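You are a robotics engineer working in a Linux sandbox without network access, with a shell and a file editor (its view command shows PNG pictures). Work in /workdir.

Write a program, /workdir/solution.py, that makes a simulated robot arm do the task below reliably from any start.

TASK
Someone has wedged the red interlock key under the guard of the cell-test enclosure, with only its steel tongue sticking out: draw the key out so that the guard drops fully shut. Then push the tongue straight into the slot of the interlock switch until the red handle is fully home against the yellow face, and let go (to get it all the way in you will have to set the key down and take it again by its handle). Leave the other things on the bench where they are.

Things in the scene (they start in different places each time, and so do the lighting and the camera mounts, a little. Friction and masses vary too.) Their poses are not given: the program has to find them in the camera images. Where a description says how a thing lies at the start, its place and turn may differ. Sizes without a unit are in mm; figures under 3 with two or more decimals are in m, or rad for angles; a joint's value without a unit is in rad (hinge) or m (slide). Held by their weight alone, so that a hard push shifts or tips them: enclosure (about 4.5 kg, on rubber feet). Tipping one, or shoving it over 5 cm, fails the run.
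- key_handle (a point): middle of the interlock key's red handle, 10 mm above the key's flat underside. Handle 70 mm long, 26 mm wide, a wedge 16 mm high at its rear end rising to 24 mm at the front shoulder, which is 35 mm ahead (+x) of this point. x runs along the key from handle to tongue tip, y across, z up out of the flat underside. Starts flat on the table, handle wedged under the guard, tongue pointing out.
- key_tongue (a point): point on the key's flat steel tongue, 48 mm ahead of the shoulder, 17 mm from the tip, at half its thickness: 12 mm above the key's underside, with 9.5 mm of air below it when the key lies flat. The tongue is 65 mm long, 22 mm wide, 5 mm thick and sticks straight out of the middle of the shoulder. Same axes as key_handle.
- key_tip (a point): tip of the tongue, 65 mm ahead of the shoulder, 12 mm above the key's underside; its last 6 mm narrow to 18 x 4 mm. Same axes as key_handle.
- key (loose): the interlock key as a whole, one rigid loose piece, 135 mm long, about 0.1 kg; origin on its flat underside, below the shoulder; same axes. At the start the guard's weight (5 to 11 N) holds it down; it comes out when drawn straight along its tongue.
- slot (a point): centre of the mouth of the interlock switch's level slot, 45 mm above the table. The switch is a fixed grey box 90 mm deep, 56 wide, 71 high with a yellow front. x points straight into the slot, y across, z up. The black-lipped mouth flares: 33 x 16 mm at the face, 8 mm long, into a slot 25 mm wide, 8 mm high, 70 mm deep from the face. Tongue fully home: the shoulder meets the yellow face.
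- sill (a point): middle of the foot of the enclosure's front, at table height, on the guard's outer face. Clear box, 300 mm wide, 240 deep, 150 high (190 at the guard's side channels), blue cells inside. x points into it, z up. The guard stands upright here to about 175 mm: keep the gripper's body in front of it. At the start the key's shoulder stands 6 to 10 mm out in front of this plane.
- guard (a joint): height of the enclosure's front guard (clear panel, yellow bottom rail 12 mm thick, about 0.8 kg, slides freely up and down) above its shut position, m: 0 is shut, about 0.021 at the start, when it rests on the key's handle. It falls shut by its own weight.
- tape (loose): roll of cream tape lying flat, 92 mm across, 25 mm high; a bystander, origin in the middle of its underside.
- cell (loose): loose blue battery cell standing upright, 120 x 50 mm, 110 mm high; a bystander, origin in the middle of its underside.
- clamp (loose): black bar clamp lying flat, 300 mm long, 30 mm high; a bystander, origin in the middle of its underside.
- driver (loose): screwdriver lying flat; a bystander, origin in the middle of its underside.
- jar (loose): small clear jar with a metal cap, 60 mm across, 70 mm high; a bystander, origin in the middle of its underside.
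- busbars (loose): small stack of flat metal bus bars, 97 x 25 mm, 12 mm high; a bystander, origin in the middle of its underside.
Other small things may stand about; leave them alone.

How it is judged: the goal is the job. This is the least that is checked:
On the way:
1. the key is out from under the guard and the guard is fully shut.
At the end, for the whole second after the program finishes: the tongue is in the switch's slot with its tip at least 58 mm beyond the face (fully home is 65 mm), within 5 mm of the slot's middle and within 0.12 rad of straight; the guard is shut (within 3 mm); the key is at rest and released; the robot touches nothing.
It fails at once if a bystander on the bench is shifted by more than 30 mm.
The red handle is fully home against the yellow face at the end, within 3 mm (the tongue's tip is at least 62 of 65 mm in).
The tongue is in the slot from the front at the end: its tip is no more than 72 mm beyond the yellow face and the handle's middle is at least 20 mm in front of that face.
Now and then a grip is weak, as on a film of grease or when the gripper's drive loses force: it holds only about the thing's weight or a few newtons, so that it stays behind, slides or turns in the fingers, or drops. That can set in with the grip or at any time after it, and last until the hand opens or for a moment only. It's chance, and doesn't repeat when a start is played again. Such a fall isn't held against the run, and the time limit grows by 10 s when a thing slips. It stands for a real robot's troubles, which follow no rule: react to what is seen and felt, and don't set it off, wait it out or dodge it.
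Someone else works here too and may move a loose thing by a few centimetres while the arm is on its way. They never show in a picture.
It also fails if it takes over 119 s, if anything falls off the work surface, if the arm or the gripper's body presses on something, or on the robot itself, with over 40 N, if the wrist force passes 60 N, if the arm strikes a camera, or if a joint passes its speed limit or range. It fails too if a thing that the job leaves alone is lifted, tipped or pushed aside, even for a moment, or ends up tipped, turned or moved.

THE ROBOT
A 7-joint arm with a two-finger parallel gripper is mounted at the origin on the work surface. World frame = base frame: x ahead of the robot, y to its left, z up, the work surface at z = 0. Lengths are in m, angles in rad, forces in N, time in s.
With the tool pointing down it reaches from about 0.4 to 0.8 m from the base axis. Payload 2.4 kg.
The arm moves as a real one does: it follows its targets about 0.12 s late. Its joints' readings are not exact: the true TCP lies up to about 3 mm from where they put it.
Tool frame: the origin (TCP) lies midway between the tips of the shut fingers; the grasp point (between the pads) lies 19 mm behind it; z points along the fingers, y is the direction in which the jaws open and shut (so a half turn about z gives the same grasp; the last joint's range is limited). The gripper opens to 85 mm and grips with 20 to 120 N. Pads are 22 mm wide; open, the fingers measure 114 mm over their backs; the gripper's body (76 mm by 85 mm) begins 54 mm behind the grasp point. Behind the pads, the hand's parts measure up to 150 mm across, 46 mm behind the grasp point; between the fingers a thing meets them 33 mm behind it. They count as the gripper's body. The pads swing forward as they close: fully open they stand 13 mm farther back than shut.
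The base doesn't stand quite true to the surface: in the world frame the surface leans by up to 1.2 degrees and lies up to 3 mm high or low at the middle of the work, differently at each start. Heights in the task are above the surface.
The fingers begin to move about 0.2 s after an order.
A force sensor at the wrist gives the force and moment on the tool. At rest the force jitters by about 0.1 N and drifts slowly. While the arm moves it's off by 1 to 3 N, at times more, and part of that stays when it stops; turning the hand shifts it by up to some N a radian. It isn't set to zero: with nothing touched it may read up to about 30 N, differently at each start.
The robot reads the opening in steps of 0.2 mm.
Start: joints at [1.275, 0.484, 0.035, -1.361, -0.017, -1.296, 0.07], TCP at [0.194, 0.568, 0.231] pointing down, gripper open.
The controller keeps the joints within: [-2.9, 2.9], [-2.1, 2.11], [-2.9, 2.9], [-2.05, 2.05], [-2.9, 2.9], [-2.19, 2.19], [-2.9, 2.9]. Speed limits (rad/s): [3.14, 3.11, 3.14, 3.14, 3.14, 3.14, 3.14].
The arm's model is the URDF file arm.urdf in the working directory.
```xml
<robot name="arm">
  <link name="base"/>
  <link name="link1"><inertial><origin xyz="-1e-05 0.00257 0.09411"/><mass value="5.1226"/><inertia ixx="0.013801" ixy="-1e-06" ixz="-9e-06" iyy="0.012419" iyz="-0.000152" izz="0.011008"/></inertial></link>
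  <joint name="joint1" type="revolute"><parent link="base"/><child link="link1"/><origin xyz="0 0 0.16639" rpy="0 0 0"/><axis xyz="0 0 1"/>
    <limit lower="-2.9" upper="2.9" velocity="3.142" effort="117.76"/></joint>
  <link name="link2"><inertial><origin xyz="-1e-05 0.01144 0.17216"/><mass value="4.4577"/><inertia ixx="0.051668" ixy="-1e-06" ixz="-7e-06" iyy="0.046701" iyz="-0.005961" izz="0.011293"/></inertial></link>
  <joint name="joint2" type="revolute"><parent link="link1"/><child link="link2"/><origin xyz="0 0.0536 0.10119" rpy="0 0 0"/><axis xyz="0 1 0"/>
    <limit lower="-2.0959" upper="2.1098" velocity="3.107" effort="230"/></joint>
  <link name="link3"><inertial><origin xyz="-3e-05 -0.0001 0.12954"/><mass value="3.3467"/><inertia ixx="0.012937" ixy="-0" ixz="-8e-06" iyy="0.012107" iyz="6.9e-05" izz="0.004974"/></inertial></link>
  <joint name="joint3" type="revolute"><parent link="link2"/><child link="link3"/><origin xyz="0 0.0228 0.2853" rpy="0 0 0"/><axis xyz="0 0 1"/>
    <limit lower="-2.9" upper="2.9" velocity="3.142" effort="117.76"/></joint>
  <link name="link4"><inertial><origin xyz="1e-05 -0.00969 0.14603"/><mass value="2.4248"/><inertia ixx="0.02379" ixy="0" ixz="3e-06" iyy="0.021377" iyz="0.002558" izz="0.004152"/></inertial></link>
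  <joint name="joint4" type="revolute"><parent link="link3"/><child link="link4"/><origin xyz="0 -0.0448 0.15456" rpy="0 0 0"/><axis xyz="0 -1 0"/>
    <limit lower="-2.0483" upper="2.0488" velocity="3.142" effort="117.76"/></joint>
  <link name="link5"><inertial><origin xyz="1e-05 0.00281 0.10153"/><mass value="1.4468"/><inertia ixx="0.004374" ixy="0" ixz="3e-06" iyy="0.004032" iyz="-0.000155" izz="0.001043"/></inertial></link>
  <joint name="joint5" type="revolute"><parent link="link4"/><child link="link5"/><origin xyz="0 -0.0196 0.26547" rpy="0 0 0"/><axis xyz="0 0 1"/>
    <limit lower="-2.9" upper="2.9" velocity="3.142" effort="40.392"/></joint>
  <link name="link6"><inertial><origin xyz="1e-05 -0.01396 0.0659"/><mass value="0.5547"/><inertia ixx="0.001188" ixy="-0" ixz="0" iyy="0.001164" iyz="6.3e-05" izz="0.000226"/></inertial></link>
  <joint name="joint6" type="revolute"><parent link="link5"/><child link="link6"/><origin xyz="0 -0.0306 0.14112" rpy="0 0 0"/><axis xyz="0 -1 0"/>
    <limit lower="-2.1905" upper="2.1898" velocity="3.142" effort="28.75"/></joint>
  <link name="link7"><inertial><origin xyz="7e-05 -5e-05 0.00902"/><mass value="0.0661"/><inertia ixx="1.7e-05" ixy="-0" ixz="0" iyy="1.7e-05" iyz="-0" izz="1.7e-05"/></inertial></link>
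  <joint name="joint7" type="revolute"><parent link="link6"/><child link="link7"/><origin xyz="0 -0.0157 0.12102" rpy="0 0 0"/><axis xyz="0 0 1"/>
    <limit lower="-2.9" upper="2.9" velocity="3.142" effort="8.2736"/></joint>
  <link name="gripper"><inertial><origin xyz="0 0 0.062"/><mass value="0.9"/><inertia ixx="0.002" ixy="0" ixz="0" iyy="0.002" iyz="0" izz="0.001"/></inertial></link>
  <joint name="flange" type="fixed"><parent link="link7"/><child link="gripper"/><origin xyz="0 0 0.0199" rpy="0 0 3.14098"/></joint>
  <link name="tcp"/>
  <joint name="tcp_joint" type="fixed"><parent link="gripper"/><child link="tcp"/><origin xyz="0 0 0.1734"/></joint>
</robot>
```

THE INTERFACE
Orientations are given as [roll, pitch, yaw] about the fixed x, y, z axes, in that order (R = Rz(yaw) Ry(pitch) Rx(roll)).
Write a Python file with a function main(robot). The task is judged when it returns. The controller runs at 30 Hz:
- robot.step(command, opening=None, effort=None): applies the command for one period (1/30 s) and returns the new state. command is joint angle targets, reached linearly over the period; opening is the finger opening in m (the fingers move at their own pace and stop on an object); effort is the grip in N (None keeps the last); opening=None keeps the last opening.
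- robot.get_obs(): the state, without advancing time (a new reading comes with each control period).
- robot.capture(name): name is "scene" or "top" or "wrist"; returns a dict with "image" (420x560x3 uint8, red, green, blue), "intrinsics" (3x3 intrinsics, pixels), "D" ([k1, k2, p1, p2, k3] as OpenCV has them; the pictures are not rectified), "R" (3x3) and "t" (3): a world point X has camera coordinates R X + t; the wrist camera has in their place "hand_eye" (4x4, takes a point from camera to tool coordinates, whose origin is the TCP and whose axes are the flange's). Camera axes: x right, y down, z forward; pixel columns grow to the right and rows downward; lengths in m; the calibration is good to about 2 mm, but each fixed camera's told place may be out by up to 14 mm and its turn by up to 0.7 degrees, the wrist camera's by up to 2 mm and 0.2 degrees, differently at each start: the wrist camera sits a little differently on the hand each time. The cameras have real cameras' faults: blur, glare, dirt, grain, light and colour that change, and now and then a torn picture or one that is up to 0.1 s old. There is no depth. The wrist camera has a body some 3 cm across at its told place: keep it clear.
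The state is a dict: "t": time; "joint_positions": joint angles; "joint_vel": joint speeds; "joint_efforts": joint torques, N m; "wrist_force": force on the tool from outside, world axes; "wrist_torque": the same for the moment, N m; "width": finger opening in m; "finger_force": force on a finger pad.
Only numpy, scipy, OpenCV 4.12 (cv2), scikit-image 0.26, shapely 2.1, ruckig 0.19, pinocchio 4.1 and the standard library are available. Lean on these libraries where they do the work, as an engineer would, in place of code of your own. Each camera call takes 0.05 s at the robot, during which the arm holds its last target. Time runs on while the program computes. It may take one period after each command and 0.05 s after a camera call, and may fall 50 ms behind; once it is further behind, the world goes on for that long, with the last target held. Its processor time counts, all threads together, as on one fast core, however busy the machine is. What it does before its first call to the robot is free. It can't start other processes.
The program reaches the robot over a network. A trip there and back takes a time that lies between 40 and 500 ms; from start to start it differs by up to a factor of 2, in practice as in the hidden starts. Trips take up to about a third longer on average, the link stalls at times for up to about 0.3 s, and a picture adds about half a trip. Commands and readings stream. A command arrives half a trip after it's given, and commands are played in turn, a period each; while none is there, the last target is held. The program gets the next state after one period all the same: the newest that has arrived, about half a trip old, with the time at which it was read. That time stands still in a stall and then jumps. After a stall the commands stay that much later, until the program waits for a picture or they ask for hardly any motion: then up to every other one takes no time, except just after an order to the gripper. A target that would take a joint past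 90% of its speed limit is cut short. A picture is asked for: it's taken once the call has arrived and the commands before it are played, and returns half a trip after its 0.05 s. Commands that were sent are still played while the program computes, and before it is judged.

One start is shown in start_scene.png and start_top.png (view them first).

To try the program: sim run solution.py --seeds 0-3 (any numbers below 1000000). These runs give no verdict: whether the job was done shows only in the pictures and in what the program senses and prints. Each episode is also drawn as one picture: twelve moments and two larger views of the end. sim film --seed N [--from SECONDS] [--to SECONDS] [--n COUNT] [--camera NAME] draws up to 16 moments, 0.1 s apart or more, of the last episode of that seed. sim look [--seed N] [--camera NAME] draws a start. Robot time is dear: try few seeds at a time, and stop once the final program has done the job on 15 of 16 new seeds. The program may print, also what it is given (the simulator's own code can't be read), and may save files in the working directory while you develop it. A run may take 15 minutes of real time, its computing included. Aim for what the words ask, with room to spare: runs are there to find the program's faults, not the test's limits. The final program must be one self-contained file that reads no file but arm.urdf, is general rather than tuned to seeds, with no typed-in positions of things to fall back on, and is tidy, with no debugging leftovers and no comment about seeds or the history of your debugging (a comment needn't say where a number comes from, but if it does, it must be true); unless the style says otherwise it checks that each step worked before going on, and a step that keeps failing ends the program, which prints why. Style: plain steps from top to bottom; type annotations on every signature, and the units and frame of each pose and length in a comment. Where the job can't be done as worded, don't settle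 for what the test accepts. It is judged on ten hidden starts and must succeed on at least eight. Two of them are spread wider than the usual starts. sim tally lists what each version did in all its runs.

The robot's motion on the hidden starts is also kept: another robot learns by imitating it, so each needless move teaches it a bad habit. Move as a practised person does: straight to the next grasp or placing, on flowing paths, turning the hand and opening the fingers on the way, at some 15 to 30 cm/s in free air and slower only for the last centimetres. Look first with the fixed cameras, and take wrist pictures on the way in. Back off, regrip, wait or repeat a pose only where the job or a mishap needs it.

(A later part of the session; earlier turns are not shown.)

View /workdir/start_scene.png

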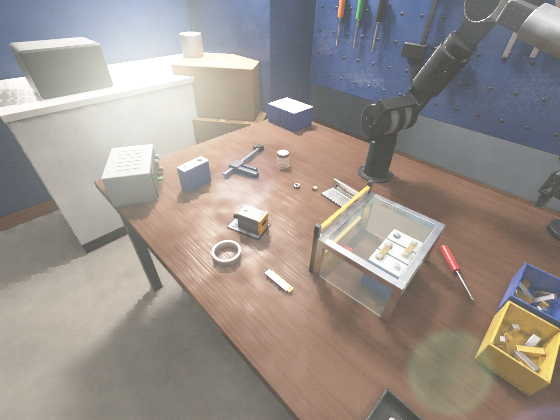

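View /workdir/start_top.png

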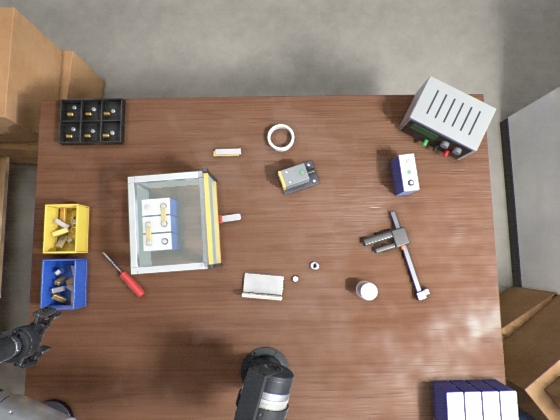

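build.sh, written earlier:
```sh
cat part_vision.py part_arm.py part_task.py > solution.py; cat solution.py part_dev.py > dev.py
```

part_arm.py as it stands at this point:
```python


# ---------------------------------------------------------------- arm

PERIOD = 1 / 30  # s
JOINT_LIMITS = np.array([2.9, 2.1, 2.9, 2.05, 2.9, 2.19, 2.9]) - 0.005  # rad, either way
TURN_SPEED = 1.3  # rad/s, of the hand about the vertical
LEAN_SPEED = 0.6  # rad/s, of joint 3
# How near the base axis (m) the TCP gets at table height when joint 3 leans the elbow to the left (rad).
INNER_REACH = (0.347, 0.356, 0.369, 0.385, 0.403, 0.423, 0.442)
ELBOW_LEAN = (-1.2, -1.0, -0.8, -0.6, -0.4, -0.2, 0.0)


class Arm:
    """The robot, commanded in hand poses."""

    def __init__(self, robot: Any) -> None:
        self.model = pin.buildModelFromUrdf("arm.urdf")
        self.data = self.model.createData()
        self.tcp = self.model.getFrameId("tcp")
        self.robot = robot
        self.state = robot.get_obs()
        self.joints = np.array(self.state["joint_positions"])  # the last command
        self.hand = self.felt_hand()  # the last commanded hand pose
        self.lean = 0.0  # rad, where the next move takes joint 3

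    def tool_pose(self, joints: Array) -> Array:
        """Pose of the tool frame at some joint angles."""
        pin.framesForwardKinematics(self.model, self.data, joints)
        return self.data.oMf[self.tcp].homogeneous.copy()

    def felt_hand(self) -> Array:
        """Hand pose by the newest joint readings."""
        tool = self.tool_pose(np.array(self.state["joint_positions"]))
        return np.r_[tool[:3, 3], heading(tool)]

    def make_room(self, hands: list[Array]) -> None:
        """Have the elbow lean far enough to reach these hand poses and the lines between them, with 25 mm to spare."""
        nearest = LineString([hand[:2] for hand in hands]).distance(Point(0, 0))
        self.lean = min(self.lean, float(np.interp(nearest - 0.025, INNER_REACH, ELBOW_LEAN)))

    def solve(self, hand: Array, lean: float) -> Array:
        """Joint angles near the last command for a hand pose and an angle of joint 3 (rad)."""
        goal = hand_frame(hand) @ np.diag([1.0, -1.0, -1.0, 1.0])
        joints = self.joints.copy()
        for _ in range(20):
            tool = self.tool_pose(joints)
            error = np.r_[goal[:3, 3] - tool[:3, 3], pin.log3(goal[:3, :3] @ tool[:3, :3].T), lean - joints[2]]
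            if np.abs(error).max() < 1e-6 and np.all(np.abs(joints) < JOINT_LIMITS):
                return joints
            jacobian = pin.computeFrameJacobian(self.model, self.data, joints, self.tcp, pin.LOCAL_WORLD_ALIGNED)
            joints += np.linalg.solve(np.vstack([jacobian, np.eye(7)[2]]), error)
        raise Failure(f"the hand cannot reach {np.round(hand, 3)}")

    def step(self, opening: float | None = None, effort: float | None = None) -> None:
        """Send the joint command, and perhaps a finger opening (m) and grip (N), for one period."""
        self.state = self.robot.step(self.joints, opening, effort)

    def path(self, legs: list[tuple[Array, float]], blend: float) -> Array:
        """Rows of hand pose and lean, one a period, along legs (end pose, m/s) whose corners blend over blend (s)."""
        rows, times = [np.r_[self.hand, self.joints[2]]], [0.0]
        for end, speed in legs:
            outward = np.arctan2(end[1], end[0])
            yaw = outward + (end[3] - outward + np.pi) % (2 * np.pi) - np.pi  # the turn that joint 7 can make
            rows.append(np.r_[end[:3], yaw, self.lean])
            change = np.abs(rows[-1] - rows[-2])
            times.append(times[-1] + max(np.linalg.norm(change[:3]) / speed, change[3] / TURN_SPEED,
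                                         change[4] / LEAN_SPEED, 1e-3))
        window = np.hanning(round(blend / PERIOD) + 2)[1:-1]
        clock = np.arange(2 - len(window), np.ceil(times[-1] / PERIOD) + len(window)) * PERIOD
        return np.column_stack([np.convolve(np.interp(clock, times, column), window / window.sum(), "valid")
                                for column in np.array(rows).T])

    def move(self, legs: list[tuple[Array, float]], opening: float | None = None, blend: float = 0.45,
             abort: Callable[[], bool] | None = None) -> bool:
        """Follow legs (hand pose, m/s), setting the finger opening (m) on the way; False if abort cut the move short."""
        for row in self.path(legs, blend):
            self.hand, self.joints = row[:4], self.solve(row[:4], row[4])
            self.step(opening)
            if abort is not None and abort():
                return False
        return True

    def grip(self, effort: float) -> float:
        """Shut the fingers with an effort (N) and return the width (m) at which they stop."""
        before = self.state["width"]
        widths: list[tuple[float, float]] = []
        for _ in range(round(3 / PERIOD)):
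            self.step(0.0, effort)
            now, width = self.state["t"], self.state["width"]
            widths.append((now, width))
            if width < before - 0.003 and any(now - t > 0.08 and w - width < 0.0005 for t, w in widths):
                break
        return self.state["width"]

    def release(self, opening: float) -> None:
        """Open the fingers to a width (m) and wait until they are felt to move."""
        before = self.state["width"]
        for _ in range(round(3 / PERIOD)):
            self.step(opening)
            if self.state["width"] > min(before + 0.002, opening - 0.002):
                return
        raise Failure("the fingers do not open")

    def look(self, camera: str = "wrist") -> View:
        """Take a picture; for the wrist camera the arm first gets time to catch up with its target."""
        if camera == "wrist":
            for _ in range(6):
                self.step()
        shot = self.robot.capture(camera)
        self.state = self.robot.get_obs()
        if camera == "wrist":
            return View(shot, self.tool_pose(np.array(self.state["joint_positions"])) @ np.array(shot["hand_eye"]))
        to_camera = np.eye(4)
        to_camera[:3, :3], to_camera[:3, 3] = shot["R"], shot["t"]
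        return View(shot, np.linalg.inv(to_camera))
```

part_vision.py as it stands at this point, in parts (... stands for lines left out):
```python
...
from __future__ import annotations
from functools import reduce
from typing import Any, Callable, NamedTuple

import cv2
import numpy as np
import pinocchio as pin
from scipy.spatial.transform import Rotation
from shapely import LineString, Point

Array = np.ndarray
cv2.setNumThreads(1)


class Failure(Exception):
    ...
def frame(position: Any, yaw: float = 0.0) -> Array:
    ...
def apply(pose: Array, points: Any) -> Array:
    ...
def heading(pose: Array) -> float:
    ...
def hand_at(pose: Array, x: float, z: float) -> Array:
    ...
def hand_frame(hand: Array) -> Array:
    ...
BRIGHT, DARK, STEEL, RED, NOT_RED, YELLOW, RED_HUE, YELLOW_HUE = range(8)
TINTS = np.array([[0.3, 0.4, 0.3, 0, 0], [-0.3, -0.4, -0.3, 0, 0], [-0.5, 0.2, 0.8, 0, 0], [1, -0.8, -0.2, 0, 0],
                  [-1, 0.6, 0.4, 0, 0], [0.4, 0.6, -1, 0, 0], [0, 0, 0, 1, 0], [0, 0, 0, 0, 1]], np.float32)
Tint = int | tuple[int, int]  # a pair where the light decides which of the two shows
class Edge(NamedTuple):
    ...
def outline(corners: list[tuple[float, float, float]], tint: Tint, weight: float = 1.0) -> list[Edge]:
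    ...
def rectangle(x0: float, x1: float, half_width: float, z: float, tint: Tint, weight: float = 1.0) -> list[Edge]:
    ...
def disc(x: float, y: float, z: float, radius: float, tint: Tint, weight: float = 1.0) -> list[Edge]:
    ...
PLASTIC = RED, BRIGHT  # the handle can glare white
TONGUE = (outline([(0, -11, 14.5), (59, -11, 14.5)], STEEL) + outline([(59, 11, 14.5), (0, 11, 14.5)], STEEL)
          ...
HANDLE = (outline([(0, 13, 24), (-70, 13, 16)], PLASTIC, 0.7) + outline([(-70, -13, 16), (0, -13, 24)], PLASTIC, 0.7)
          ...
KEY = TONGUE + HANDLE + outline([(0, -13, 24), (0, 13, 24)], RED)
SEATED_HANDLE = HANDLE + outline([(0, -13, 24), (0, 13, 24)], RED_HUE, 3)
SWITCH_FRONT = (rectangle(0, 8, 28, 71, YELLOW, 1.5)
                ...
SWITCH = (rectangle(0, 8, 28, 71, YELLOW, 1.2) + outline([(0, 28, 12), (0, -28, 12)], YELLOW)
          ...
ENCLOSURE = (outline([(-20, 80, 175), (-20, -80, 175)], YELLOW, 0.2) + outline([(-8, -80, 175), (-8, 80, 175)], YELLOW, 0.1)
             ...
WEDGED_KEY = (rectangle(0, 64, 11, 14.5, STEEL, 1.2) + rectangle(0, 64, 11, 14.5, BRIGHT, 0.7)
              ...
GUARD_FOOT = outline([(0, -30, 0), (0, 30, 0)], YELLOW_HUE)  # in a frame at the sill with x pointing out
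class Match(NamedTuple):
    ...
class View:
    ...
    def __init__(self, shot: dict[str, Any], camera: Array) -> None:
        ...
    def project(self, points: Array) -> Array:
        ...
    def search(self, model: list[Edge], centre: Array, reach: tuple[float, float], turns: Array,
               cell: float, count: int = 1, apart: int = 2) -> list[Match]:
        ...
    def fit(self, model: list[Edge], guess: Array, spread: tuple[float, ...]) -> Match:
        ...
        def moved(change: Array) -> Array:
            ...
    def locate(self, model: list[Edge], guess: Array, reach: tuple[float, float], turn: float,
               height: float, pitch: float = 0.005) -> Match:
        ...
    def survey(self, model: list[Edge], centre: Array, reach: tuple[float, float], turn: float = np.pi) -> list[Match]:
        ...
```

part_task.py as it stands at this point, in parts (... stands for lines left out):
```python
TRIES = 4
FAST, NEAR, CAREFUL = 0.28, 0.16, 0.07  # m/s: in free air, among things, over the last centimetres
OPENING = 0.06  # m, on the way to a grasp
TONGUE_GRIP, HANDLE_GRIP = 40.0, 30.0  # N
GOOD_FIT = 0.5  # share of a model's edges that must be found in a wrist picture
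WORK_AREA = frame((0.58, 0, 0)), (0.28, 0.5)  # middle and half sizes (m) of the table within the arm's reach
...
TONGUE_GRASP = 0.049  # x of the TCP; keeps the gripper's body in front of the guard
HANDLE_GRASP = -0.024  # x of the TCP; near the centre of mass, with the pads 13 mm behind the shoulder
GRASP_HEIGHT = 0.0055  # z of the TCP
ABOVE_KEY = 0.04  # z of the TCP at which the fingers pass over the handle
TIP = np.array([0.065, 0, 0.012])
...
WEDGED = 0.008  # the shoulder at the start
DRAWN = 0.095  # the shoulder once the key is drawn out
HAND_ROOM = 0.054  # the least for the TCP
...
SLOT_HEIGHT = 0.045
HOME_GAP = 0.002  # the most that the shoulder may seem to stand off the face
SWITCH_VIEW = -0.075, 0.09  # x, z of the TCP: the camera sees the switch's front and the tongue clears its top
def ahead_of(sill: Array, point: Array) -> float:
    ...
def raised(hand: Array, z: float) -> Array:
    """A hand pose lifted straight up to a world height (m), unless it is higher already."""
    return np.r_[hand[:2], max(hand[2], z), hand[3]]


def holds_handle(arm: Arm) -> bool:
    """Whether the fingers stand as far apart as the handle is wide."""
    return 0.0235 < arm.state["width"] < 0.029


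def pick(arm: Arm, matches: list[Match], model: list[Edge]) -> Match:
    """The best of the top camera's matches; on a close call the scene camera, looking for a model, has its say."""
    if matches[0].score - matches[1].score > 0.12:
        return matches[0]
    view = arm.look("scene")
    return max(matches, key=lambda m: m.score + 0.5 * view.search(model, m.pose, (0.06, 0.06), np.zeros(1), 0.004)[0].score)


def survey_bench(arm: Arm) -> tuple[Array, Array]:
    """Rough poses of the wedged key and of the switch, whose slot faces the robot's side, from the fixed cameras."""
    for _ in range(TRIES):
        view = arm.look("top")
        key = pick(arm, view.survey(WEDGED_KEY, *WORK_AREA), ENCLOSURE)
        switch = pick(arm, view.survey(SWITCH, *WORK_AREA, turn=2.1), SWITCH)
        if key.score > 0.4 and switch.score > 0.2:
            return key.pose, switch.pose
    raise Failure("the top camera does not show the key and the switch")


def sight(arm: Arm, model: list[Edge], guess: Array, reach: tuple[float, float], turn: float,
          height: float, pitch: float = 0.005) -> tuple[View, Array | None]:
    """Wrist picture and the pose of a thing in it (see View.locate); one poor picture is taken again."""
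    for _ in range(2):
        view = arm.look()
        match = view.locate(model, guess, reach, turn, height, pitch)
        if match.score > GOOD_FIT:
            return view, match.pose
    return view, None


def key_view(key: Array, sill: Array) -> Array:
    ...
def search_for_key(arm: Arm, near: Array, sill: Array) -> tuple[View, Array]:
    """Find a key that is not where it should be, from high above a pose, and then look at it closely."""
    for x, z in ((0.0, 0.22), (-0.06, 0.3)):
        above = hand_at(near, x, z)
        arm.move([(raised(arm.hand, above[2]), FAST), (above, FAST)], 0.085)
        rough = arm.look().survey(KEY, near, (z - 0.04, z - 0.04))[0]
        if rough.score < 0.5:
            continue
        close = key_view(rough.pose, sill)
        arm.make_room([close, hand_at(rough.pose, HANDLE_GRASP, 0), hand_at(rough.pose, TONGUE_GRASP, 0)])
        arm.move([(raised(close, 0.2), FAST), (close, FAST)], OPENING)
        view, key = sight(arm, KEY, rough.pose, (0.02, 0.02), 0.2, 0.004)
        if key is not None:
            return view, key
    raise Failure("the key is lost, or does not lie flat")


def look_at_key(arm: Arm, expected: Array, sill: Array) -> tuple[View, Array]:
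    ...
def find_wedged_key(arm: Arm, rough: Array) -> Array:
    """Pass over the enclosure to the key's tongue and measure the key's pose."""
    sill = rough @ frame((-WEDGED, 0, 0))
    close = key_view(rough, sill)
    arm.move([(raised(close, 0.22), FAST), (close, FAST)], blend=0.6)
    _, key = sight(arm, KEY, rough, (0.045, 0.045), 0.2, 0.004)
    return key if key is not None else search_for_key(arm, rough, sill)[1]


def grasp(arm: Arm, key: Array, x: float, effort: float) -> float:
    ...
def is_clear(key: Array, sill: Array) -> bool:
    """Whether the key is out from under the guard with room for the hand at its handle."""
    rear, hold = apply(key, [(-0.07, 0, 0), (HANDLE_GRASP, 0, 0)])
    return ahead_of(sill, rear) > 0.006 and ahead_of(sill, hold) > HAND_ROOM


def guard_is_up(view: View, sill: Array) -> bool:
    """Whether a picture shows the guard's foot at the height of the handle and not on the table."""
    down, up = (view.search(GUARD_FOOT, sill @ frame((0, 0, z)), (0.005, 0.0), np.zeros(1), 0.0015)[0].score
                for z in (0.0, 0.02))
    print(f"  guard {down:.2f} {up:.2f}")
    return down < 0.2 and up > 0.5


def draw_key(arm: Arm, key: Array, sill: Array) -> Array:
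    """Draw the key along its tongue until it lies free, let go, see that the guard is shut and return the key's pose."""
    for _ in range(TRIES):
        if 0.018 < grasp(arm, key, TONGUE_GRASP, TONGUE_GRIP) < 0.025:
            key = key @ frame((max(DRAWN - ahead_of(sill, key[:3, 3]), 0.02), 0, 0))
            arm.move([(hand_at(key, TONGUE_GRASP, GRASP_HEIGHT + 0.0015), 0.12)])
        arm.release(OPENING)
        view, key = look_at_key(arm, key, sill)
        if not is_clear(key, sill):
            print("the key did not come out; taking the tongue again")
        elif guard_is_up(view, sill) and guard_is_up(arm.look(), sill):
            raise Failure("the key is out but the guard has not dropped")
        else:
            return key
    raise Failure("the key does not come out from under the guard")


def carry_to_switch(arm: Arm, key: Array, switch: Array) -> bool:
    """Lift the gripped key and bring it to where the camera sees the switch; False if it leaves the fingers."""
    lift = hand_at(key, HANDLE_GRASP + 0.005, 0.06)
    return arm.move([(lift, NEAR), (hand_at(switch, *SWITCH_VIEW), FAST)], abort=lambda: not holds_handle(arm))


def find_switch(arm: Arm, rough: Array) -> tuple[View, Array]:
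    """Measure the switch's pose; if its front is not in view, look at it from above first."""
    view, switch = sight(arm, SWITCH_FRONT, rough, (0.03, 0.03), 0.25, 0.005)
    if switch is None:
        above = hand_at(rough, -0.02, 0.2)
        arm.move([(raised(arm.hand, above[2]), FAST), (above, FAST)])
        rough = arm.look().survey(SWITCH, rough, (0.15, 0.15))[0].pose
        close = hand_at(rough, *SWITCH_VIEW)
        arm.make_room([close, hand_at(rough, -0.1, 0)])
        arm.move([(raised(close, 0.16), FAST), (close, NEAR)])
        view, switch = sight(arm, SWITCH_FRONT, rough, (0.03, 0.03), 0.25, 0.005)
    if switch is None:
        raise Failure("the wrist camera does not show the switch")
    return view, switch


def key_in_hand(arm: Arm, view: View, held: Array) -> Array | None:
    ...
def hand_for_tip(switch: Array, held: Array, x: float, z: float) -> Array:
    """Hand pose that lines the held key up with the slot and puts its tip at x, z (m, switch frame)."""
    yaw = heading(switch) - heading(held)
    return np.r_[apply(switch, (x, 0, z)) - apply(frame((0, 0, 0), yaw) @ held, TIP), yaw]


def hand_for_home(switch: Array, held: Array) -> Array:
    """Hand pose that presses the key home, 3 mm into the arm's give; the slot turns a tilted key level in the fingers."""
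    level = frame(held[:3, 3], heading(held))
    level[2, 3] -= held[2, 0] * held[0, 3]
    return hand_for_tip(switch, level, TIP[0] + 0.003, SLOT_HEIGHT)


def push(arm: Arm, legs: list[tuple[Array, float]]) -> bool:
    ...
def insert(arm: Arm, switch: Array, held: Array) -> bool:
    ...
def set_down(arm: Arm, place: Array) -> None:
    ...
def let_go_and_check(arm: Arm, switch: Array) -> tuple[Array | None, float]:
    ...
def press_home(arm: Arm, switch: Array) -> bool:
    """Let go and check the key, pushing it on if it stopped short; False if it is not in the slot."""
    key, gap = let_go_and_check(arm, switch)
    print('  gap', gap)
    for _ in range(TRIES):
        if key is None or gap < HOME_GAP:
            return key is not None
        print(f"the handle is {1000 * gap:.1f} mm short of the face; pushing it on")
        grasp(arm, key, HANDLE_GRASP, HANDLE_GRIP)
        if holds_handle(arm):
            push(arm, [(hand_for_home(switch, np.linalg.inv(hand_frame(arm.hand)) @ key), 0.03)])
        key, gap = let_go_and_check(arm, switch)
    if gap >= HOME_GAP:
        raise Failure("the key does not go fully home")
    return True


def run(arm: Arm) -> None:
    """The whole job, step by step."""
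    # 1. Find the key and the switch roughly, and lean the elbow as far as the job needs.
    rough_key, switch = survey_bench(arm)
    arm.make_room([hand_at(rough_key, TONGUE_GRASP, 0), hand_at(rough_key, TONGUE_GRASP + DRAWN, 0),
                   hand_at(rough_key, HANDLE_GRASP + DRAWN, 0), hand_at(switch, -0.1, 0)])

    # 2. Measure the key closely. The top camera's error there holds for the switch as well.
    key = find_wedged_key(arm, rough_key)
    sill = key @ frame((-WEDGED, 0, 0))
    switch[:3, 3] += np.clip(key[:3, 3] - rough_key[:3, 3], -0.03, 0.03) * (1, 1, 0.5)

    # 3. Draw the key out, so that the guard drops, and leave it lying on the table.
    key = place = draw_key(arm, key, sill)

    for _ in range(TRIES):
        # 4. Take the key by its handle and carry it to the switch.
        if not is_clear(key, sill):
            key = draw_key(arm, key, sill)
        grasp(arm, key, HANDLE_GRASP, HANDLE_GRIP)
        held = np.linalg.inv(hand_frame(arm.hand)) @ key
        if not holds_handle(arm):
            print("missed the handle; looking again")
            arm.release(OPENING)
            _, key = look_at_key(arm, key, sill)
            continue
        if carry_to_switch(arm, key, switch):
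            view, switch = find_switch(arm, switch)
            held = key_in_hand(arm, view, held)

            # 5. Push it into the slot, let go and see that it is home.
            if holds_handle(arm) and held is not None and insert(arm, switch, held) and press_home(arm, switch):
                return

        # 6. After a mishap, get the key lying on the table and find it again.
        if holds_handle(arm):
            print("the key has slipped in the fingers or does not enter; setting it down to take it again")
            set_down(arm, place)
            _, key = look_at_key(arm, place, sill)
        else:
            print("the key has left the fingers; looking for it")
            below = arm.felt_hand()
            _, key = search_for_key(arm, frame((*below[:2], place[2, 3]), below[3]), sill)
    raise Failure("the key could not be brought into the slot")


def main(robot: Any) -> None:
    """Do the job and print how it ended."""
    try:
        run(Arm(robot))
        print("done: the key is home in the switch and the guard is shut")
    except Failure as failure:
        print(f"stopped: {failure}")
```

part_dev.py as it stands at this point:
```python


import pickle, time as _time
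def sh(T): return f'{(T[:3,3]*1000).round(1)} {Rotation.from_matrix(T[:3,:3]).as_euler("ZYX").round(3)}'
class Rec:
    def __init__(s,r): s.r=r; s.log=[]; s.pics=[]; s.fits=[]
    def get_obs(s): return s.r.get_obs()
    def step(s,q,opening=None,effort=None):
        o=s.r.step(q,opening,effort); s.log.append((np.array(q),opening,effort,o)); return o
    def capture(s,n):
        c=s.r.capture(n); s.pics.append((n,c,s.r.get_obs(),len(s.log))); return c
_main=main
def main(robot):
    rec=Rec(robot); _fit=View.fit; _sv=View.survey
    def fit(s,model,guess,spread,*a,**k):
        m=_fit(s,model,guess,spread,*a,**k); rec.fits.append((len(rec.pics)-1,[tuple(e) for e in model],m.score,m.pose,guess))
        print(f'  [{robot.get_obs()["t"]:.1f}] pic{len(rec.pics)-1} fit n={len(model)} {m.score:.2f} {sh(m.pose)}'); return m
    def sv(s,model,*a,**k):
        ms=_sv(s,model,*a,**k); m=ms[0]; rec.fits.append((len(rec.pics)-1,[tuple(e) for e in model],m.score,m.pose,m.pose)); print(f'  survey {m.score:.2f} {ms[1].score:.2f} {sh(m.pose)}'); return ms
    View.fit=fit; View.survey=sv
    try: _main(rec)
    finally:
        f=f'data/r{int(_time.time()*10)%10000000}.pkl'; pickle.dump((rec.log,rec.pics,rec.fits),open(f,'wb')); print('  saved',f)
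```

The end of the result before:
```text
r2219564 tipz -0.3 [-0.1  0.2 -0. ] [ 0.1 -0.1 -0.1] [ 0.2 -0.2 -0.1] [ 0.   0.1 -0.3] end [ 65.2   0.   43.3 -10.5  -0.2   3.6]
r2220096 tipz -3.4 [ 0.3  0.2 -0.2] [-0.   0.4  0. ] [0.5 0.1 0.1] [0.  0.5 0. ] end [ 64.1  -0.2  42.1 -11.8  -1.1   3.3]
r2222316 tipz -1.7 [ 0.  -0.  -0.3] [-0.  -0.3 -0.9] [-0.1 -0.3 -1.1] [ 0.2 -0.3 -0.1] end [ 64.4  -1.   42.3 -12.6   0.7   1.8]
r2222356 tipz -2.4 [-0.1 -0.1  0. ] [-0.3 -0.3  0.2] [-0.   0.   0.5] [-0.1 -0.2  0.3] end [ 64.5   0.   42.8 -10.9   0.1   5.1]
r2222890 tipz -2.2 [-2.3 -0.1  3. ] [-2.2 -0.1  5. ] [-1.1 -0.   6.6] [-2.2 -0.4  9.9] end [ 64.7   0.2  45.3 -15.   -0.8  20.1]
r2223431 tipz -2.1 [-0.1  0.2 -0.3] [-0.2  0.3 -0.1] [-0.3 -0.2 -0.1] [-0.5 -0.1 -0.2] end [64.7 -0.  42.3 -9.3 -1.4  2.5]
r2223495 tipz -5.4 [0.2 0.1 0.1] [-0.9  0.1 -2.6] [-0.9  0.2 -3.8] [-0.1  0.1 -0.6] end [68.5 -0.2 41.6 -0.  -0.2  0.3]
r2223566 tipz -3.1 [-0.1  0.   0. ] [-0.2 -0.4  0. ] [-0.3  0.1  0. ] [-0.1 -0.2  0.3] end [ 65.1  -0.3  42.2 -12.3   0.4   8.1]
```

```bash
cd /workdir; python - <<'E'
s=open('part_arm.py').read()
a=s.index('    def move(');b=s.index('    def grip(')
s=s[:a]+'''    def move(self, legs: list[tuple[Array, float]], opening: float | None = None, open_above: float = -1.0,
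             blend: float = 0.45, abort: Callable[[], bool] | None = None) -> bool:
        """Follow legs (hand pose, m/s); False if abort cut the move short.

        The fingers go to the opening (m) on the way, once the TCP is higher than open_above (m, world).
        """
        for row in self.path(legs, blend):
            self.hand, self.joints = row[:4], self.solve(row[:4], row[4])
            self.step(opening if row[2] > open_above else None)
            if abort is not None and abort():
                return False
        return True

    def wait(self, done: Callable[[], bool], seconds: float) -> bool:
        """Hold still until something is felt; False if it is not within the time."""
        for _ in range(round(seconds / PERIOD)):
            if done():
                return True
            self.step()
        return done()

'''+s[b:]
a=s.index('    def release(');b=s.index('    def look(')
s=s[:a]+'''    def release(self) -> None:
        """Open the fingers just clear of the key, which leaves room for things close by, and wait until they move."""
        before = self.state["width"]
        opening = max(before, 0.022) + 0.012
        self.step(opening)
        if not self.wait(lambda: self.state["width"] > before + 0.004, 3.0):
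            raise Failure("the fingers do not open")

'''+s[b:]
open('part_arm.py','w').write(s)
s=open('part_vision.py').read()
s=s.replace("from shapely import LineString, Point","from shapely import LineString, MultiPoint, Point, Polygon")
open('part_vision.py','w').write(s)
E
cat > part_task.py <<'E'


# ---------------------------------------------------------------- the job

TRIES = 4
FAST, NEAR, CAREFUL = 0.28, 0.16, 0.07  # m/s: in free air, among things, over the last centimetres
OPENING = 0.056  # m, on the way to a grasp
TONGUE_GRIP, HANDLE_GRIP = 40.0, 30.0  # N
SEATED_FORCE, BLOCKED_FORCE = 5.0, 16.0  # N at the wrist, while pushing
GOOD_FIT = 0.5  # share of a model's edges that must be found in a wrist picture
WORK_AREA = frame((0.58, 0, 0)), (0.28, 0.5)  # middle and half sizes (m) of the table within the arm's reach

# Key frame, m.
TONGUE_GRASP = 0.049  # x of the TCP; keeps the gripper's body in front of the guard
HANDLE_GRASP = -0.024  # x of the TCP; near the centre of mass, with the pads 13 mm behind the shoulder
GRASP_HEIGHT = 0.005  # z of the TCP
ABOVE_KEY = 0.04  # z of the TCP at which the fingers pass over the handle
TIP = np.array([0.065, 0, 0.012])

# Distances in front of the sill, m.
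WEDGED = 0.008  # the shoulder at the start
DRAWN = 0.092  # the shoulder once the key is drawn out
HAND_ROOM = 0.054  # the least for the TCP

# Switch frame, m.
SLOT_HEIGHT = 0.045
HOME_GAP = 0.0023  # the most that the shoulder may seem to stand off the face
SWITCH_VIEW = -0.075, 0.09  # x, z of the TCP: the camera sees the switch's front and the tongue clears its top


class Bench(NamedTuple):
    """Poses of the things that stay put: the sill behind the wedged key, with x pointing out, and the switch."""
    sill: Array
    switch: Array


def ahead_of(sill: Array, point: Array) -> float:
    """Distance (m) of a world point in front of the sill."""
    return float((point - sill[:3, 3]) @ sill[:3, 0])


def raised(hand: Array, z: float) -> Array:
    """A hand pose lifted straight up to a world height (m), unless it is higher already."""
    return np.r_[hand[:2], max(hand[2], z), hand[3]]


def footprint(poses: list[Array], x0: float, x1: float, half_width: float) -> Polygon:
    """Area of the table (world, m) that a rectangle (m, own frame) sweeps between some poses."""
    corners = [(x, y, 0) for x in (x0, x1) for y in (-half_width, half_width)]
    return MultiPoint(np.vstack([apply(pose, corners)[:, :2] for pose in poses])).convex_hull


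def holds_tongue(arm: Arm) -> bool:
    """Whether the fingers stand as far apart as the tongue is wide."""
    return 0.017 < arm.state["width"] < 0.025


def holds_handle(arm: Arm) -> bool:
    """Whether the fingers stand as far apart as the handle is wide."""
    return 0.0235 < arm.state["width"] < 0.029


def is_clear(key: Array, sill: Array) -> bool:
    """Whether the key is out from under the guard with room for the hand at its handle."""
    rear, hold = apply(key, [(-0.07, 0, 0), (HANDLE_GRASP, 0, 0)])
    return ahead_of(sill, rear) > 0.006 and ahead_of(sill, hold) > HAND_ROOM


# Finding things.

def pick(arm: Arm, matches: list[Match], model: list[Edge]) -> Match:
    """The best of the top camera's matches; on a close call the scene camera, looking for a model, has its say."""
    if matches[0].score - matches[1].score > 0.12:
        return matches[0]
    view = arm.look("scene")
    votes = [view.search(model, match.pose, (0.06, 0.06), np.zeros(1), 0.004)[0].score for match in matches]
    return matches[np.argmax([match.score + 0.5 * vote for match, vote in zip(matches, votes)])]


def survey_bench(arm: Arm) -> tuple[Array, Array]:
    """Rough poses of the wedged key and of the switch, whose slot faces the robot's side, from the fixed cameras."""
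    for _ in range(TRIES):
        view = arm.look("top")
        key = pick(arm, view.survey(WEDGED_KEY, *WORK_AREA), ENCLOSURE)
        switch = pick(arm, view.survey(SWITCH, *WORK_AREA, turn=2.1), SWITCH)
        if key.score > 0.4 and switch.score > 0.2:
            return key.pose, switch.pose
    raise Failure("the top camera does not show the key and the switch")


def sight(arm: Arm, model: list[Edge], guess: Array, reach: tuple[float, float], turn: float,
          height: float, pitch: float = 0.005) -> tuple[View, Array | None]:
    """Wrist picture and the pose of a thing in it (see View.locate); one poor picture is taken again."""
    for _ in range(2):
        view = arm.look()
        match = view.locate(model, guess, reach, turn, height, pitch)
        if match.score > GOOD_FIT:
            return view, match.pose
    return view, None


def key_view(key: Array, sill: Array) -> Array:
    """Hand pose that shows the whole key to the wrist camera; near the guard, the gripper's body stays above it."""
    x = HAND_ROOM + 0.014 - ahead_of(sill, key[:3, 3])
    return hand_at(key, x, 0.11) if x > 0 else hand_at(key, max(x, -0.012), 0.06)


def search_for_key(arm: Arm, near: Array, sill: Array) -> tuple[View, Array]:
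    """Find a key that is not where it should be, from high above a pose, and then look at it more closely."""
    for x, z in ((0.0, 0.21), (-0.04, 0.3)):  # m, the TCP relative to that pose
        above = hand_at(near, x, z)
        arm.move([(raised(arm.hand, 0.15), FAST), (above, FAST)], 0.085, open_above=0.08)
        rough = arm.look().survey(KEY, near, (z - 0.03, z - 0.03))[0]
        if rough.score < 0.55:
            continue
        close = raised(key_view(rough.pose, sill), 0.11)
        arm.make_room([close, hand_at(rough.pose, HANDLE_GRASP, 0), hand_at(rough.pose, TONGUE_GRASP, 0)])
        arm.move([(raised(close, 0.19), FAST), (close, FAST)])
        view, key = sight(arm, KEY, rough.pose, (0.02, 0.02), 0.2, 0.004)
        if key is not None:
            return view, key
    raise Failure("the key is lost, or does not lie flat")


def look_at_key(arm: Arm, expected: Array, sill: Array) -> tuple[View, Array]:
    """Rise from a key just let go and see where it lies; it may have slipped or been moved."""
    clear = expected[2, 3] + ABOVE_KEY
    arm.move([(raised(arm.hand, clear), NEAR), (key_view(expected, sill), FAST)], OPENING, open_above=clear - 0.01)
    view, key = sight(arm, KEY, expected, (0.075, 0.05), 0.3, 0.003)
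    return (view, key) if key is not None else search_for_key(arm, expected, sill)


def find_wedged_key(arm: Arm, rough: Array) -> Array:
    """Pass over the enclosure to the key's tongue and measure the key's pose."""
    sill = rough @ frame((-WEDGED, 0, 0))
    close = key_view(rough, sill)
    arm.move([(raised(close, 0.22), FAST), (close, FAST)], blend=0.6)
    _, key = sight(arm, KEY, rough, (0.045, 0.045), 0.25, 0.004)
    return key if key is not None else search_for_key(arm, rough, sill)[1]


def find_switch(arm: Arm, rough: Array) -> tuple[View, Array]:
    """Measure the switch's pose; if its front is not in view, look at it from above first."""
    view, switch = sight(arm, SWITCH_FRONT, rough, (0.03, 0.03), 0.25, 0.005)
    if switch is None:
        above = hand_at(rough, -0.02, 0.2)
        arm.move([(raised(arm.hand, 0.15), FAST), (above, FAST)])
        rough = arm.look().survey(SWITCH, rough, (0.15, 0.15))[0].pose
        close = hand_at(rough, *SWITCH_VIEW)
        arm.make_room([close, hand_at(rough, -0.1, 0)])
        arm.move([(raised(close, 0.16), FAST), (close, NEAR)])
        view, switch = sight(arm, SWITCH_FRONT, rough, (0.03, 0.03), 0.25, 0.005)
    if switch is None:
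        raise Failure("the wrist camera does not show the switch")
    return view, switch


def key_in_hand(arm: Arm, view: View, held: Array) -> Array | None:
    """Measure the key's pose in the hand's level frame, starting from held; None if it has slipped too far to insert."""
    hand = hand_frame(arm.felt_hand())
    match = view.locate(KEY, hand @ held, (0.02, 0.003), 0.01, 0.003, 0.04)
    held = np.linalg.inv(hand) @ match.pose
    print('  held', sh(held))
    usable = match.score > GOOD_FIT and abs(held[2, 0]) < 0.15 and 0.016 < held[0, 3] < 0.05
    return held if usable else None


def key_in_slot(arm: Arm, switch: Array) -> tuple[Array | None, float]:
    """The key's pose, or None if it is not well into the slot, and the gap (m) from its shoulder to the face."""
    middle = switch @ frame((-0.018, 0, SLOT_HEIGHT - TIP[2]))
    view, key = sight(arm, SEATED_HANDLE, middle, (0.025, 0.006), 0.04, 0.001, 0.03)
    if key is None:
        return None, np.inf
    face = view.fit(SWITCH_FRONT, switch, (0.002, 0.002, 0.001, 0.003, 0.003, 0.01))
    shoulder = apply(np.linalg.inv(face.pose if face.score > GOOD_FIT else switch) @ key, (0, 0, TIP[2]))
    print('  gap', -shoulder[0])
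    return key, -shoulder[0]


def guard_is_up(view: View, sill: Array) -> bool:
    """Whether a picture shows the guard's foot at the height of the handle and not on the table."""
    down, up = (view.search(GUARD_FOOT, sill @ frame((0, 0, z)), (0.006, 0.0), np.linspace(-0.15, 0.15, 5), 0.0015)[0].score
                for z in (0.0, 0.02))
    print(f"  guard {down:.2f} {up:.2f}")
    return down < 0.2 and up > 0.5


# Drawing the key out.

def grasp(arm: Arm, key: Array, x: float, effort: float) -> None:
    """Come down on the key at x (m, key frame) and grip it with an effort (N)."""
    arm.move([(hand_at(key, x, ABOVE_KEY), NEAR), (hand_at(key, x, GRASP_HEIGHT), CAREFUL)], OPENING)
    arm.grip(effort)


def drawn_pose(key: Array, bench: Bench) -> Array:
    """Where to leave the key: straight along its tongue, and aside only as far as a switch close by demands."""
    distance = max(DRAWN - ahead_of(bench.sill, key[:3, 3]), 0.02)
    box, plate = footprint([bench.switch], 0, 0.09, 0.028), footprint([bench.switch], -0.004, 0.124, 0.0425)

    def room(end: Array) -> float:
        """The least gap (m) from the knuckles to the box and from the key and fingertips to its base plate."""
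        return min(footprint([key, end], TONGUE_GRASP - 0.02, TONGUE_GRASP + 0.02, 0.058).distance(box),
                   footprint([end], HANDLE_GRASP - 0.02, HANDLE_GRASP + 0.02, 0.064).distance(box),
                   footprint([key, end], -0.07, TIP[0], 0.03).distance(plate))

    ends = [key @ frame((distance, aside, 0)) for aside in sorted(np.arange(-9, 10) * 0.01, key=abs)]
    return max(ends, key=lambda end: min(room(end), 0.014))


def draw_key(arm: Arm, key: Array, bench: Bench) -> Array:
    """Draw the key along its tongue until it lies free, let go, see that the guard is shut and return the key's pose."""
    for _ in range(TRIES + 1):
        end = drawn_pose(key, bench)
        arm.make_room([hand_at(end, TONGUE_GRASP, 0), hand_at(end, HANDLE_GRASP, 0)])
        grasp(arm, key, TONGUE_GRASP, TONGUE_GRIP)
        if not holds_tongue(arm):
            key = key @ frame((0, 0, -0.004))  # fingers that find nothing have most likely shut above the tongue
        elif arm.move([(hand_at(end, TONGUE_GRASP, GRASP_HEIGHT + 0.0015), 0.12)], abort=lambda: not holds_tongue(arm)):
            key = end
        arm.release()
        view, key = look_at_key(arm, key, bench.sill)
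        if not is_clear(key, bench.sill):
            print("the key did not come out; taking the tongue again")
        elif guard_is_up(view, bench.sill) and guard_is_up(arm.look(), bench.sill):
            raise Failure("the key is out but the guard has not dropped")
        else:
            return key
    raise Failure("the key does not come out from under the guard")


# Putting the key into the switch.

def carry_to_switch(arm: Arm, key: Array, switch: Array) -> bool:
    """Lift the gripped key and bring it to where the camera sees the switch; False if it leaves the fingers."""
    close = hand_at(switch, *SWITCH_VIEW)
    arm.make_room([arm.hand, close])
    return arm.move([(hand_at(key, HANDLE_GRASP + 0.005, 0.085), 0.2), (close, FAST)], abort=lambda: not holds_handle(arm))


def hand_for_tip(switch: Array, held: Array, x: float, z: float = SLOT_HEIGHT) -> Array:
    """Hand pose that lines the held key up with the slot and puts its tip at x, z (m, switch frame)."""
    yaw = heading(switch) - heading(held)
    return np.r_[apply(switch, (x, 0, z)) - apply(frame((0, 0, 0), yaw) @ held, TIP), yaw]


def hand_for_home(switch: Array, held: Array) -> Array:
    """Hand pose that presses the key home, 3 mm into the arm's give; the slot turns a tilted key level in the fingers."""
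    level = frame(held[:3, 3], heading(held))
    level[2, 3] -= held[2, 0] * held[0, 3]
    return hand_for_tip(switch, level, TIP[0] + 0.003)


def push(arm: Arm, legs: list[tuple[Array, float]]) -> bool:
    """Follow legs that end with the key pressed home, easing off if it is blocked; True if it is felt to seat."""
    free = np.array(arm.state["wrist_force"])
    home = hand_frame(legs[-1][0])

    def blocked() -> bool:
        return bool(np.linalg.norm(arm.state["wrist_force"] - free) > BLOCKED_FORCE)

    def seated() -> bool:
        against = (free - arm.state["wrist_force"]) @ home[:3, 0]
        return bool(against > SEATED_FORCE and np.linalg.norm(arm.felt_hand()[:3] - home[:3, 3]) < 0.008)

    if arm.move(legs, blend=0.35, abort=lambda: blocked() or not holds_handle(arm)):
        arm.wait(lambda: seated() or blocked(), 1.2)
    result = seated()
    if blocked():
        arm.move([(arm.felt_hand(), FAST)], blend=0.1)
    return result


def insert(arm: Arm, switch: Array, held: Array) -> bool:
    """Bring the tip down in front of the mouth and push the key in; if it does not enter, come back up and return False."""
    start = arm.hand
    tip = apply(np.linalg.inv(switch) @ hand_frame(start) @ held, TIP)
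    over = hand_for_tip(switch, held, -0.009, tip[2] - 0.008)
    legs = [(over, 0.12), (hand_for_tip(switch, held, -0.009), 0.12), (hand_for_tip(switch, held, 0.018), 0.025),
            (hand_for_tip(switch, held, 0.03), 0.05), (hand_for_home(switch, held), 0.05)]
    if push(arm, legs) or (holds_handle(arm) and key_in_slot(arm, switch)[0] is not None):
        return True
    if holds_handle(arm):
        back = hand_for_tip(switch, held, -0.018)
        arm.move([(back, CAREFUL), (raised(back, start[2]), NEAR)])
    return False


def let_go(arm: Arm, switch: Array) -> tuple[Array | None, float]:
    """Let go of the inserted key, withdraw and look at it (see key_in_slot)."""
    arm.release()
    arm.move([(raised(arm.hand, switch[2, 3] + 0.07), NEAR), (hand_at(switch, *SWITCH_VIEW), NEAR)], OPENING)
    return key_in_slot(arm, switch)


def leave_home(arm: Arm, switch: Array) -> bool:
    """Let go and check the key, pushing it on if it stopped short; False if it is not in the slot."""
    key, gap = let_go(arm, switch)
    for _ in range(TRIES):
        if key is None or gap < HOME_GAP:
            return key is not None
        print(f"the handle is {1000 * gap:.1f} mm short of the face; pushing it on")
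        grasp(arm, key, HANDLE_GRASP, HANDLE_GRIP)
        if holds_handle(arm):
            push(arm, [(hand_for_home(switch, np.linalg.inv(hand_frame(arm.hand)) @ key), 0.03)])
        key, gap = let_go(arm, switch)
    if gap >= HOME_GAP:
        raise Failure("the key does not go fully home")
    return True


def recover_key(arm: Arm, place: Array, sill: Array) -> Array:
    """After a mishap, lay a key that is still held down at a free place, or find a fallen one; return its pose."""
    if holds_handle(arm):
        print("the key has slipped in the fingers or does not enter; setting it down to take it again")
        # Coming down backwards lets a drooping tongue level out on the table.
        legs = [(hand_at(place, HANDLE_GRASP + x, z), speed)
                for x, z, speed in ((0.05, 0.1, FAST), (0.02, 0.06, CAREFUL), (0.0, GRASP_HEIGHT + 0.006, CAREFUL))]
        if arm.move(legs, abort=lambda: not holds_handle(arm)):
            arm.release()
            return look_at_key(arm, place, sill)[1]
    print("the key has left the fingers; looking for it")
    arm.release()
    below = arm.felt_hand()
    return search_for_key(arm, frame((*below[:2], place[2, 3]), below[3]), sill)[1]


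def run(arm: Arm) -> None:
    """The whole job, step by step."""
    # 1. Find the key and the switch roughly, and lean the elbow as far as the job needs.
    rough_key, switch = survey_bench(arm)
    arm.make_room([hand_at(rough_key, TONGUE_GRASP, 0), hand_at(rough_key, TONGUE_GRASP + DRAWN, 0),
                   hand_at(rough_key, HANDLE_GRASP + DRAWN, 0), hand_at(switch, -0.1, 0)])

    # 2. Measure the key closely. Most of the top camera's error there holds for the switch as well.
    key = find_wedged_key(arm, rough_key)
    switch[:2, 3] += np.clip(key[:2, 3] - rough_key[:2, 3], -0.03, 0.03)
    bench = Bench(key @ frame((-WEDGED, 0, 0)), switch)

    # 3. Draw the key out, so that the guard drops, and leave it lying on the table.
    key = place = draw_key(arm, key, bench)

    for _ in range(TRIES):
        # 4. Take the key by its handle.
        grasp(arm, key, HANDLE_GRASP, HANDLE_GRIP)
        held = np.linalg.inv(hand_frame(arm.hand)) @ key
        if not holds_handle(arm):
            print("missed the handle; looking again")
            arm.release()
            _, key = look_at_key(arm, key, bench.sill)
        else:
            # 5. Carry it to the switch and measure the two in one picture.
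            if carry_to_switch(arm, key, switch):
                view, switch = find_switch(arm, switch)
                held = key_in_hand(arm, view, held)

                # 6. Push it into the slot, let go and see that it is home.
                if holds_handle(arm) and held is not None and insert(arm, switch, held) and leave_home(arm, switch):
                    return
            key = recover_key(arm, place, bench.sill)
        if not is_clear(key, bench.sill):
            key = draw_key(arm, key, bench)
    raise Failure("the key could not be brought into the slot")


def main(robot: Any) -> None:
    """Do the job and print how it ended."""
    try:
        run(Arm(robot))
        print("done: the key is home in the switch and the guard is shut")
    except Failure as failure:
        print(f"stopped: {failure}")
E
python - <<'E'
s=open('/workdir/part_arm.py').read()
s=s.replace('''def grip(self, effort: float) -> float:
        """Shut the fingers with an effort (N) and return the width (m) at which they stop."""''','''def grip(self, effort: float) -> None:
        """Shut the fingers with an effort (N) and wait until they stop."""''').replace('''                break
        return self.state["width"]
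''','''                return
        raise Failure("the fingers do not shut")
''').replace("opening = max(before, 0.022) + 0.012","opening = min(max(before, 0.022) + 0.012, 0.085)")
open('/workdir/part_arm.py','w').write(s)
s=open('/workdir/part_dev.py').read()
a=s.index("    def fit(");b=s.index("    def sv(")
s=s[:a]+'''    depth=[0]; _loc=View.locate
    def note(model,m,guess):
        rec.fits.append((len(rec.pics)-1,[tuple(e) for e in model],m.score,m.pose,guess))
        print(f'  [{robot.get_obs()["t"]:.1f}] pic{len(rec.pics)-1} n={len(model)} {m.score:.2f} {sh(m.pose)}'); return m
    def loc(s,model,guess,*a,**k): return note(model,_loc(s,model,guess,*a,**k),guess)
'''+s[b:]
s=s.replace("View.fit=fit;","View.locate=loc;").replace("import pickle, time as _time","import pickle, time as _time\nnp.set_printoptions(suppress=True)")
open('/workdir/part_dev.py','w').write(s)
E
sh build.sh; sim run dev.py --seeds 15,37,100-103
```

```text
seed 15: ran (32.04 s, 0.47 s of it while the program computed)
  peaks (forces smoothed over 0.04 s; joint_speed as a share of its limit): {'wrist_N': 12.53, 'joint_speed': 0.44}
  printed:
      survey 0.84 0.63 [549.2  76.6   0. ] [-1.733  0.     0.   ]
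      survey 0.64 0.39 [582.2 -67.8   0. ] [-0.641  0.     0.   ]
      [5.1] pic1 n=10 0.85 [555.4  68.    3.3] [-1.809  0.006  0.   ]
      [11.6] pic2 n=10 0.95 [516.4  -6.9  -1.3] [-1.781  0.016  0.   ]
      guard 0.91 0.01
    the key has left the fingers; looking for it
      survey 0.97 0.67 [517.9  -4.9  -1.3] [-1.776  0.     0.   ]
      [19.3] pic4 n=10 0.94 [517.9  -5.5  -1. ] [-1.782  0.007  0.   ]
      [24.5] pic5 n=22 0.69 [585.9 -77.1  -3.5] [-0.707  0.001  0.   ]
      [24.5] pic5 n=10 0.93 [549.4 -45.5  83.1] [-0.655  0.033  0.   ]
      held [25.5  1.2 -7. ] [-0.014  0.033  0.   ]
      [30.5] pic6 n=4 1.00 [584.8 -77.6  28.9] [-0.71 -0.06  0.  ]
      gap 0.001117848483465671
    done: the key is home in the switch and the guard is shut
      saved data/r2228041.pkl
seed 37: ran (23.67 s, 0.52 s of it while the program computed)
  peaks (forces smoothed over 0.04 s; joint_speed as a share of its limit): {'wrist_N': 10.58, 'joint_speed': 0.37}
  printed:
      survey 0.80 0.64 [488. 147.   0.] [-1.471  0.     0.   ]
      survey 0.56 0.33 [ 666.  -156.7    0. ] [-1.003  0.     0.   ]
      [4.9] pic1 n=10 0.74 [487.2 147.8  -7.4] [-1.615 -0.002 -0.   ]
      [11.2] pic2 n=10 0.88 [482.7  64.5  -6.4] [-1.616  0.005 -0.001]
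      guard 0.96 0.46
      [16.1] pic3 n=22 0.64 [ 657.6 -161.5   -2.7] [-1.048  0.     0.   ]
      [16.1] pic3 n=10 0.88 [ 637.6 -112.5   84.5] [-1.005  0.015 -0.   ]
      held [24.1 -0.1 -5.6] [-0.003  0.015 -0.   ]
      [22.2] pic4 n=4 0.99 [ 657.3 -161.6   29. ] [-1.053 -0.066 -0.001]
      gap 0.0004981792611550191
    done: the key is home in the switch and the guard is shut
      saved data/r2227645.pkl
seed 100: ran (30.53 s, 0.43 s of it while the program computed)
  peaks (forces smoothed over 0.04 s; joint_speed as a share of its limit): {'wrist_N': 14.74, 'joint_speed': 0.53}
  printed:
      survey 0.83 0.61 [587.6 133.6   0. ] [-1.733  0.     0.   ]
      survey 0.66 0.34 [ 640.8 -169.1    0. ] [-0.629  0.     0.   ]
      [4.7] pic1 n=10 0.89 [594.4 155.7  -0.9] [-1.676  0.005 -0.   ]
      [10.8] pic2 n=10 0.87 [584.3  73.6  -2.7] [-1.674  0.006 -0.001]
      guard 0.73 0.24
    the key has left the fingers; looking for it
      survey 0.82 0.55 [583.2  73.4  -2.7] [-1.688  0.     0.   ]
      [18.2] pic4 n=10 0.88 [581.7  74.2  -4.2] [-1.678  0.005 -0.   ]
      [23.0] pic5 n=22 0.64 [ 647.2 -156.3   -4.4] [-0.627  0.    -0.   ]
      [23.1] pic5 n=10 0.95 [ 607.  -116.8   86.3] [-0.631  0.009 -0.   ]
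      held [24.7 -0.1 -3.9] [-0.003  0.009 -0.   ]
      [29.1] pic6 n=4 1.00 [ 646.2 -156.6   27.8] [-0.628 -0.053  0.   ]
      gap 0.0010854111106458387
    done: the key is home in the switch and the guard is shut
      saved data/r2228048.pkl
seed 101: ran (22.87 s, 0.42 s of it while the program computed)
  peaks (forces smoothed over 0.04 s; joint_speed as a share of its limit): {'wrist_N': 12.92, 'joint_speed': 0.46}
  printed:
      survey 0.88 0.65 [460.  62.   0.] [-1.521  0.     0.   ]
      survey 0.72 0.41 [ 594.3 -258.6    0. ] [-0.791  0.     0.   ]
      [4.7] pic1 n=10 0.85 [463.4  64.8  -2.5] [-1.581  0.001  0.   ]
      [10.8] pic2 n=10 0.93 [461.1 -17.7  -4.4] [-1.579  0.007  0.   ]
      guard 0.93 0.14
      [15.3] pic3 n=22 0.67 [ 591.3 -263.5   -0. ] [-0.794 -0.     0.   ]
      [15.4] pic3 n=10 1.00 [ 561.2 -218.9   83.9] [-0.79   0.013  0.001]
      held [23.6 -0.6 -6.4] [-0.001  0.013  0.001]
      [21.3] pic4 n=4 1.00 [ 590.7 -264.3   32.4] [-0.797 -0.085 -0.   ]
      gap 0.00037080907314086743
    done: the key is home in the switch and the guard is shut
      saved data/r2227638.pkl
seed 102: ran (25.16 s, 0.47 s of it while the program computed)
  peaks (forces smoothed over 0.04 s; joint_speed as a share of its limit): {'wrist_N': 18.69, 'joint_speed': 0.47}
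  printed:
      survey 0.91 0.61 [482. 155.   0.] [-1.621  0.     0.   ]
      survey 0.62 0.37 [ 647.7 -282.9    0. ] [-0.429  0.     0.   ]
      [5.0] pic1 n=10 0.85 [472.5 143.3  -0.6] [-1.652  0.006  0.   ]
      [11.7] pic2 n=10 1.00 [465.4  61.   -4.1] [-1.652  0.022  0.   ]
      guard 0.64 0.36
      [17.2] pic3 n=22 0.69 [ 639.4 -292.1   -6.6] [-0.456 -0.    -0.   ]
      [17.3] pic3 n=10 0.93 [ 592.  -273.5   84.6] [-0.433  0.026 -0.001]
      held [24.3 -0.  -5.8] [-0.004  0.026 -0.001]
      [23.5] pic4 n=4 0.85 [ 638.6 -292.3   25. ] [-0.455 -0.078  0.   ]
      gap 0.0006190053645487039
    done: the key is home in the switch and the guard is shut
      saved data/r2228471.pkl
seed 103: ran (46.88 s, 0.64 s of it while the program computed)
  peaks (forces smoothed over 0.04 s; joint_speed as a share of its limit): {'wrist_N': 12.54, 'joint_speed': 0.32}
  printed:
      survey 0.86 0.64 [528.3 303.    0. ] [-1.409  0.     0.   ]
      survey 0.59 0.33 [ 586.4 -220.8    0. ] [-0.841  0.     0.   ]
      [5.0] pic1 n=10 0.75 [530.  282.6  -0.9] [-1.405 -0.001  0.   ]
      [11.9] pic2 n=10 0.53 [531.3 265.9   0.4] [-1.514 -0.001  0.   ]
    the key did not come out; taking the tongue again
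      [18.1] pic3 n=10 0.83 [532.  209.9   3.3] [-1.508 -0.005  0.   ]
      guard 0.63 0.35
    the key has left the fingers; looking for it
      survey 0.94 0.67 [530.4 211.9   3.3] [-1.514  0.     0.   ]
      [26.5] pic5 n=10 0.85 [527.2 215.1  -4.3] [-1.499  0.004 -0.   ]
      [33.0] pic6 n=10 0.84 [527.7 194.5  -4.9] [-1.533  0.011  0.   ]
      guard 0.83 0.28
      [38.8] pic7 n=22 0.67 [ 585.4 -249.3   -4.7] [-0.83  0.   -0.  ]
      [38.8] pic7 n=10 0.96 [ 553.3 -203.2   85.6] [-0.836  0.015 -0.   ]
      held [23.9 -1.  -4.5] [ 0.004  0.015 -0.   ]
      [45.2] pic8 n=4 0.99 [ 584.6 -250.3   28.2] [-0.845 -0.068  0.002]
      gap 0.0005003924915630912
    done: the key is home in the switch and the guard is shut
      saved data/r2229978.pkl
seed 15 drawn, picture: /workdir/pics/film_19_15.png
seed 37 drawn, picture: /workdir/pics/film_19_37.png
seed 100 drawn, picture: /workdir/pics/film_19_100.png
seed 101 drawn, picture: /workdir/pics/film_19_101.png
seed 102 drawn, picture: /workdir/pics/film_19_102.png
seed 103 drawn, picture: /workdir/pics/film_19_103.png
6 run
```

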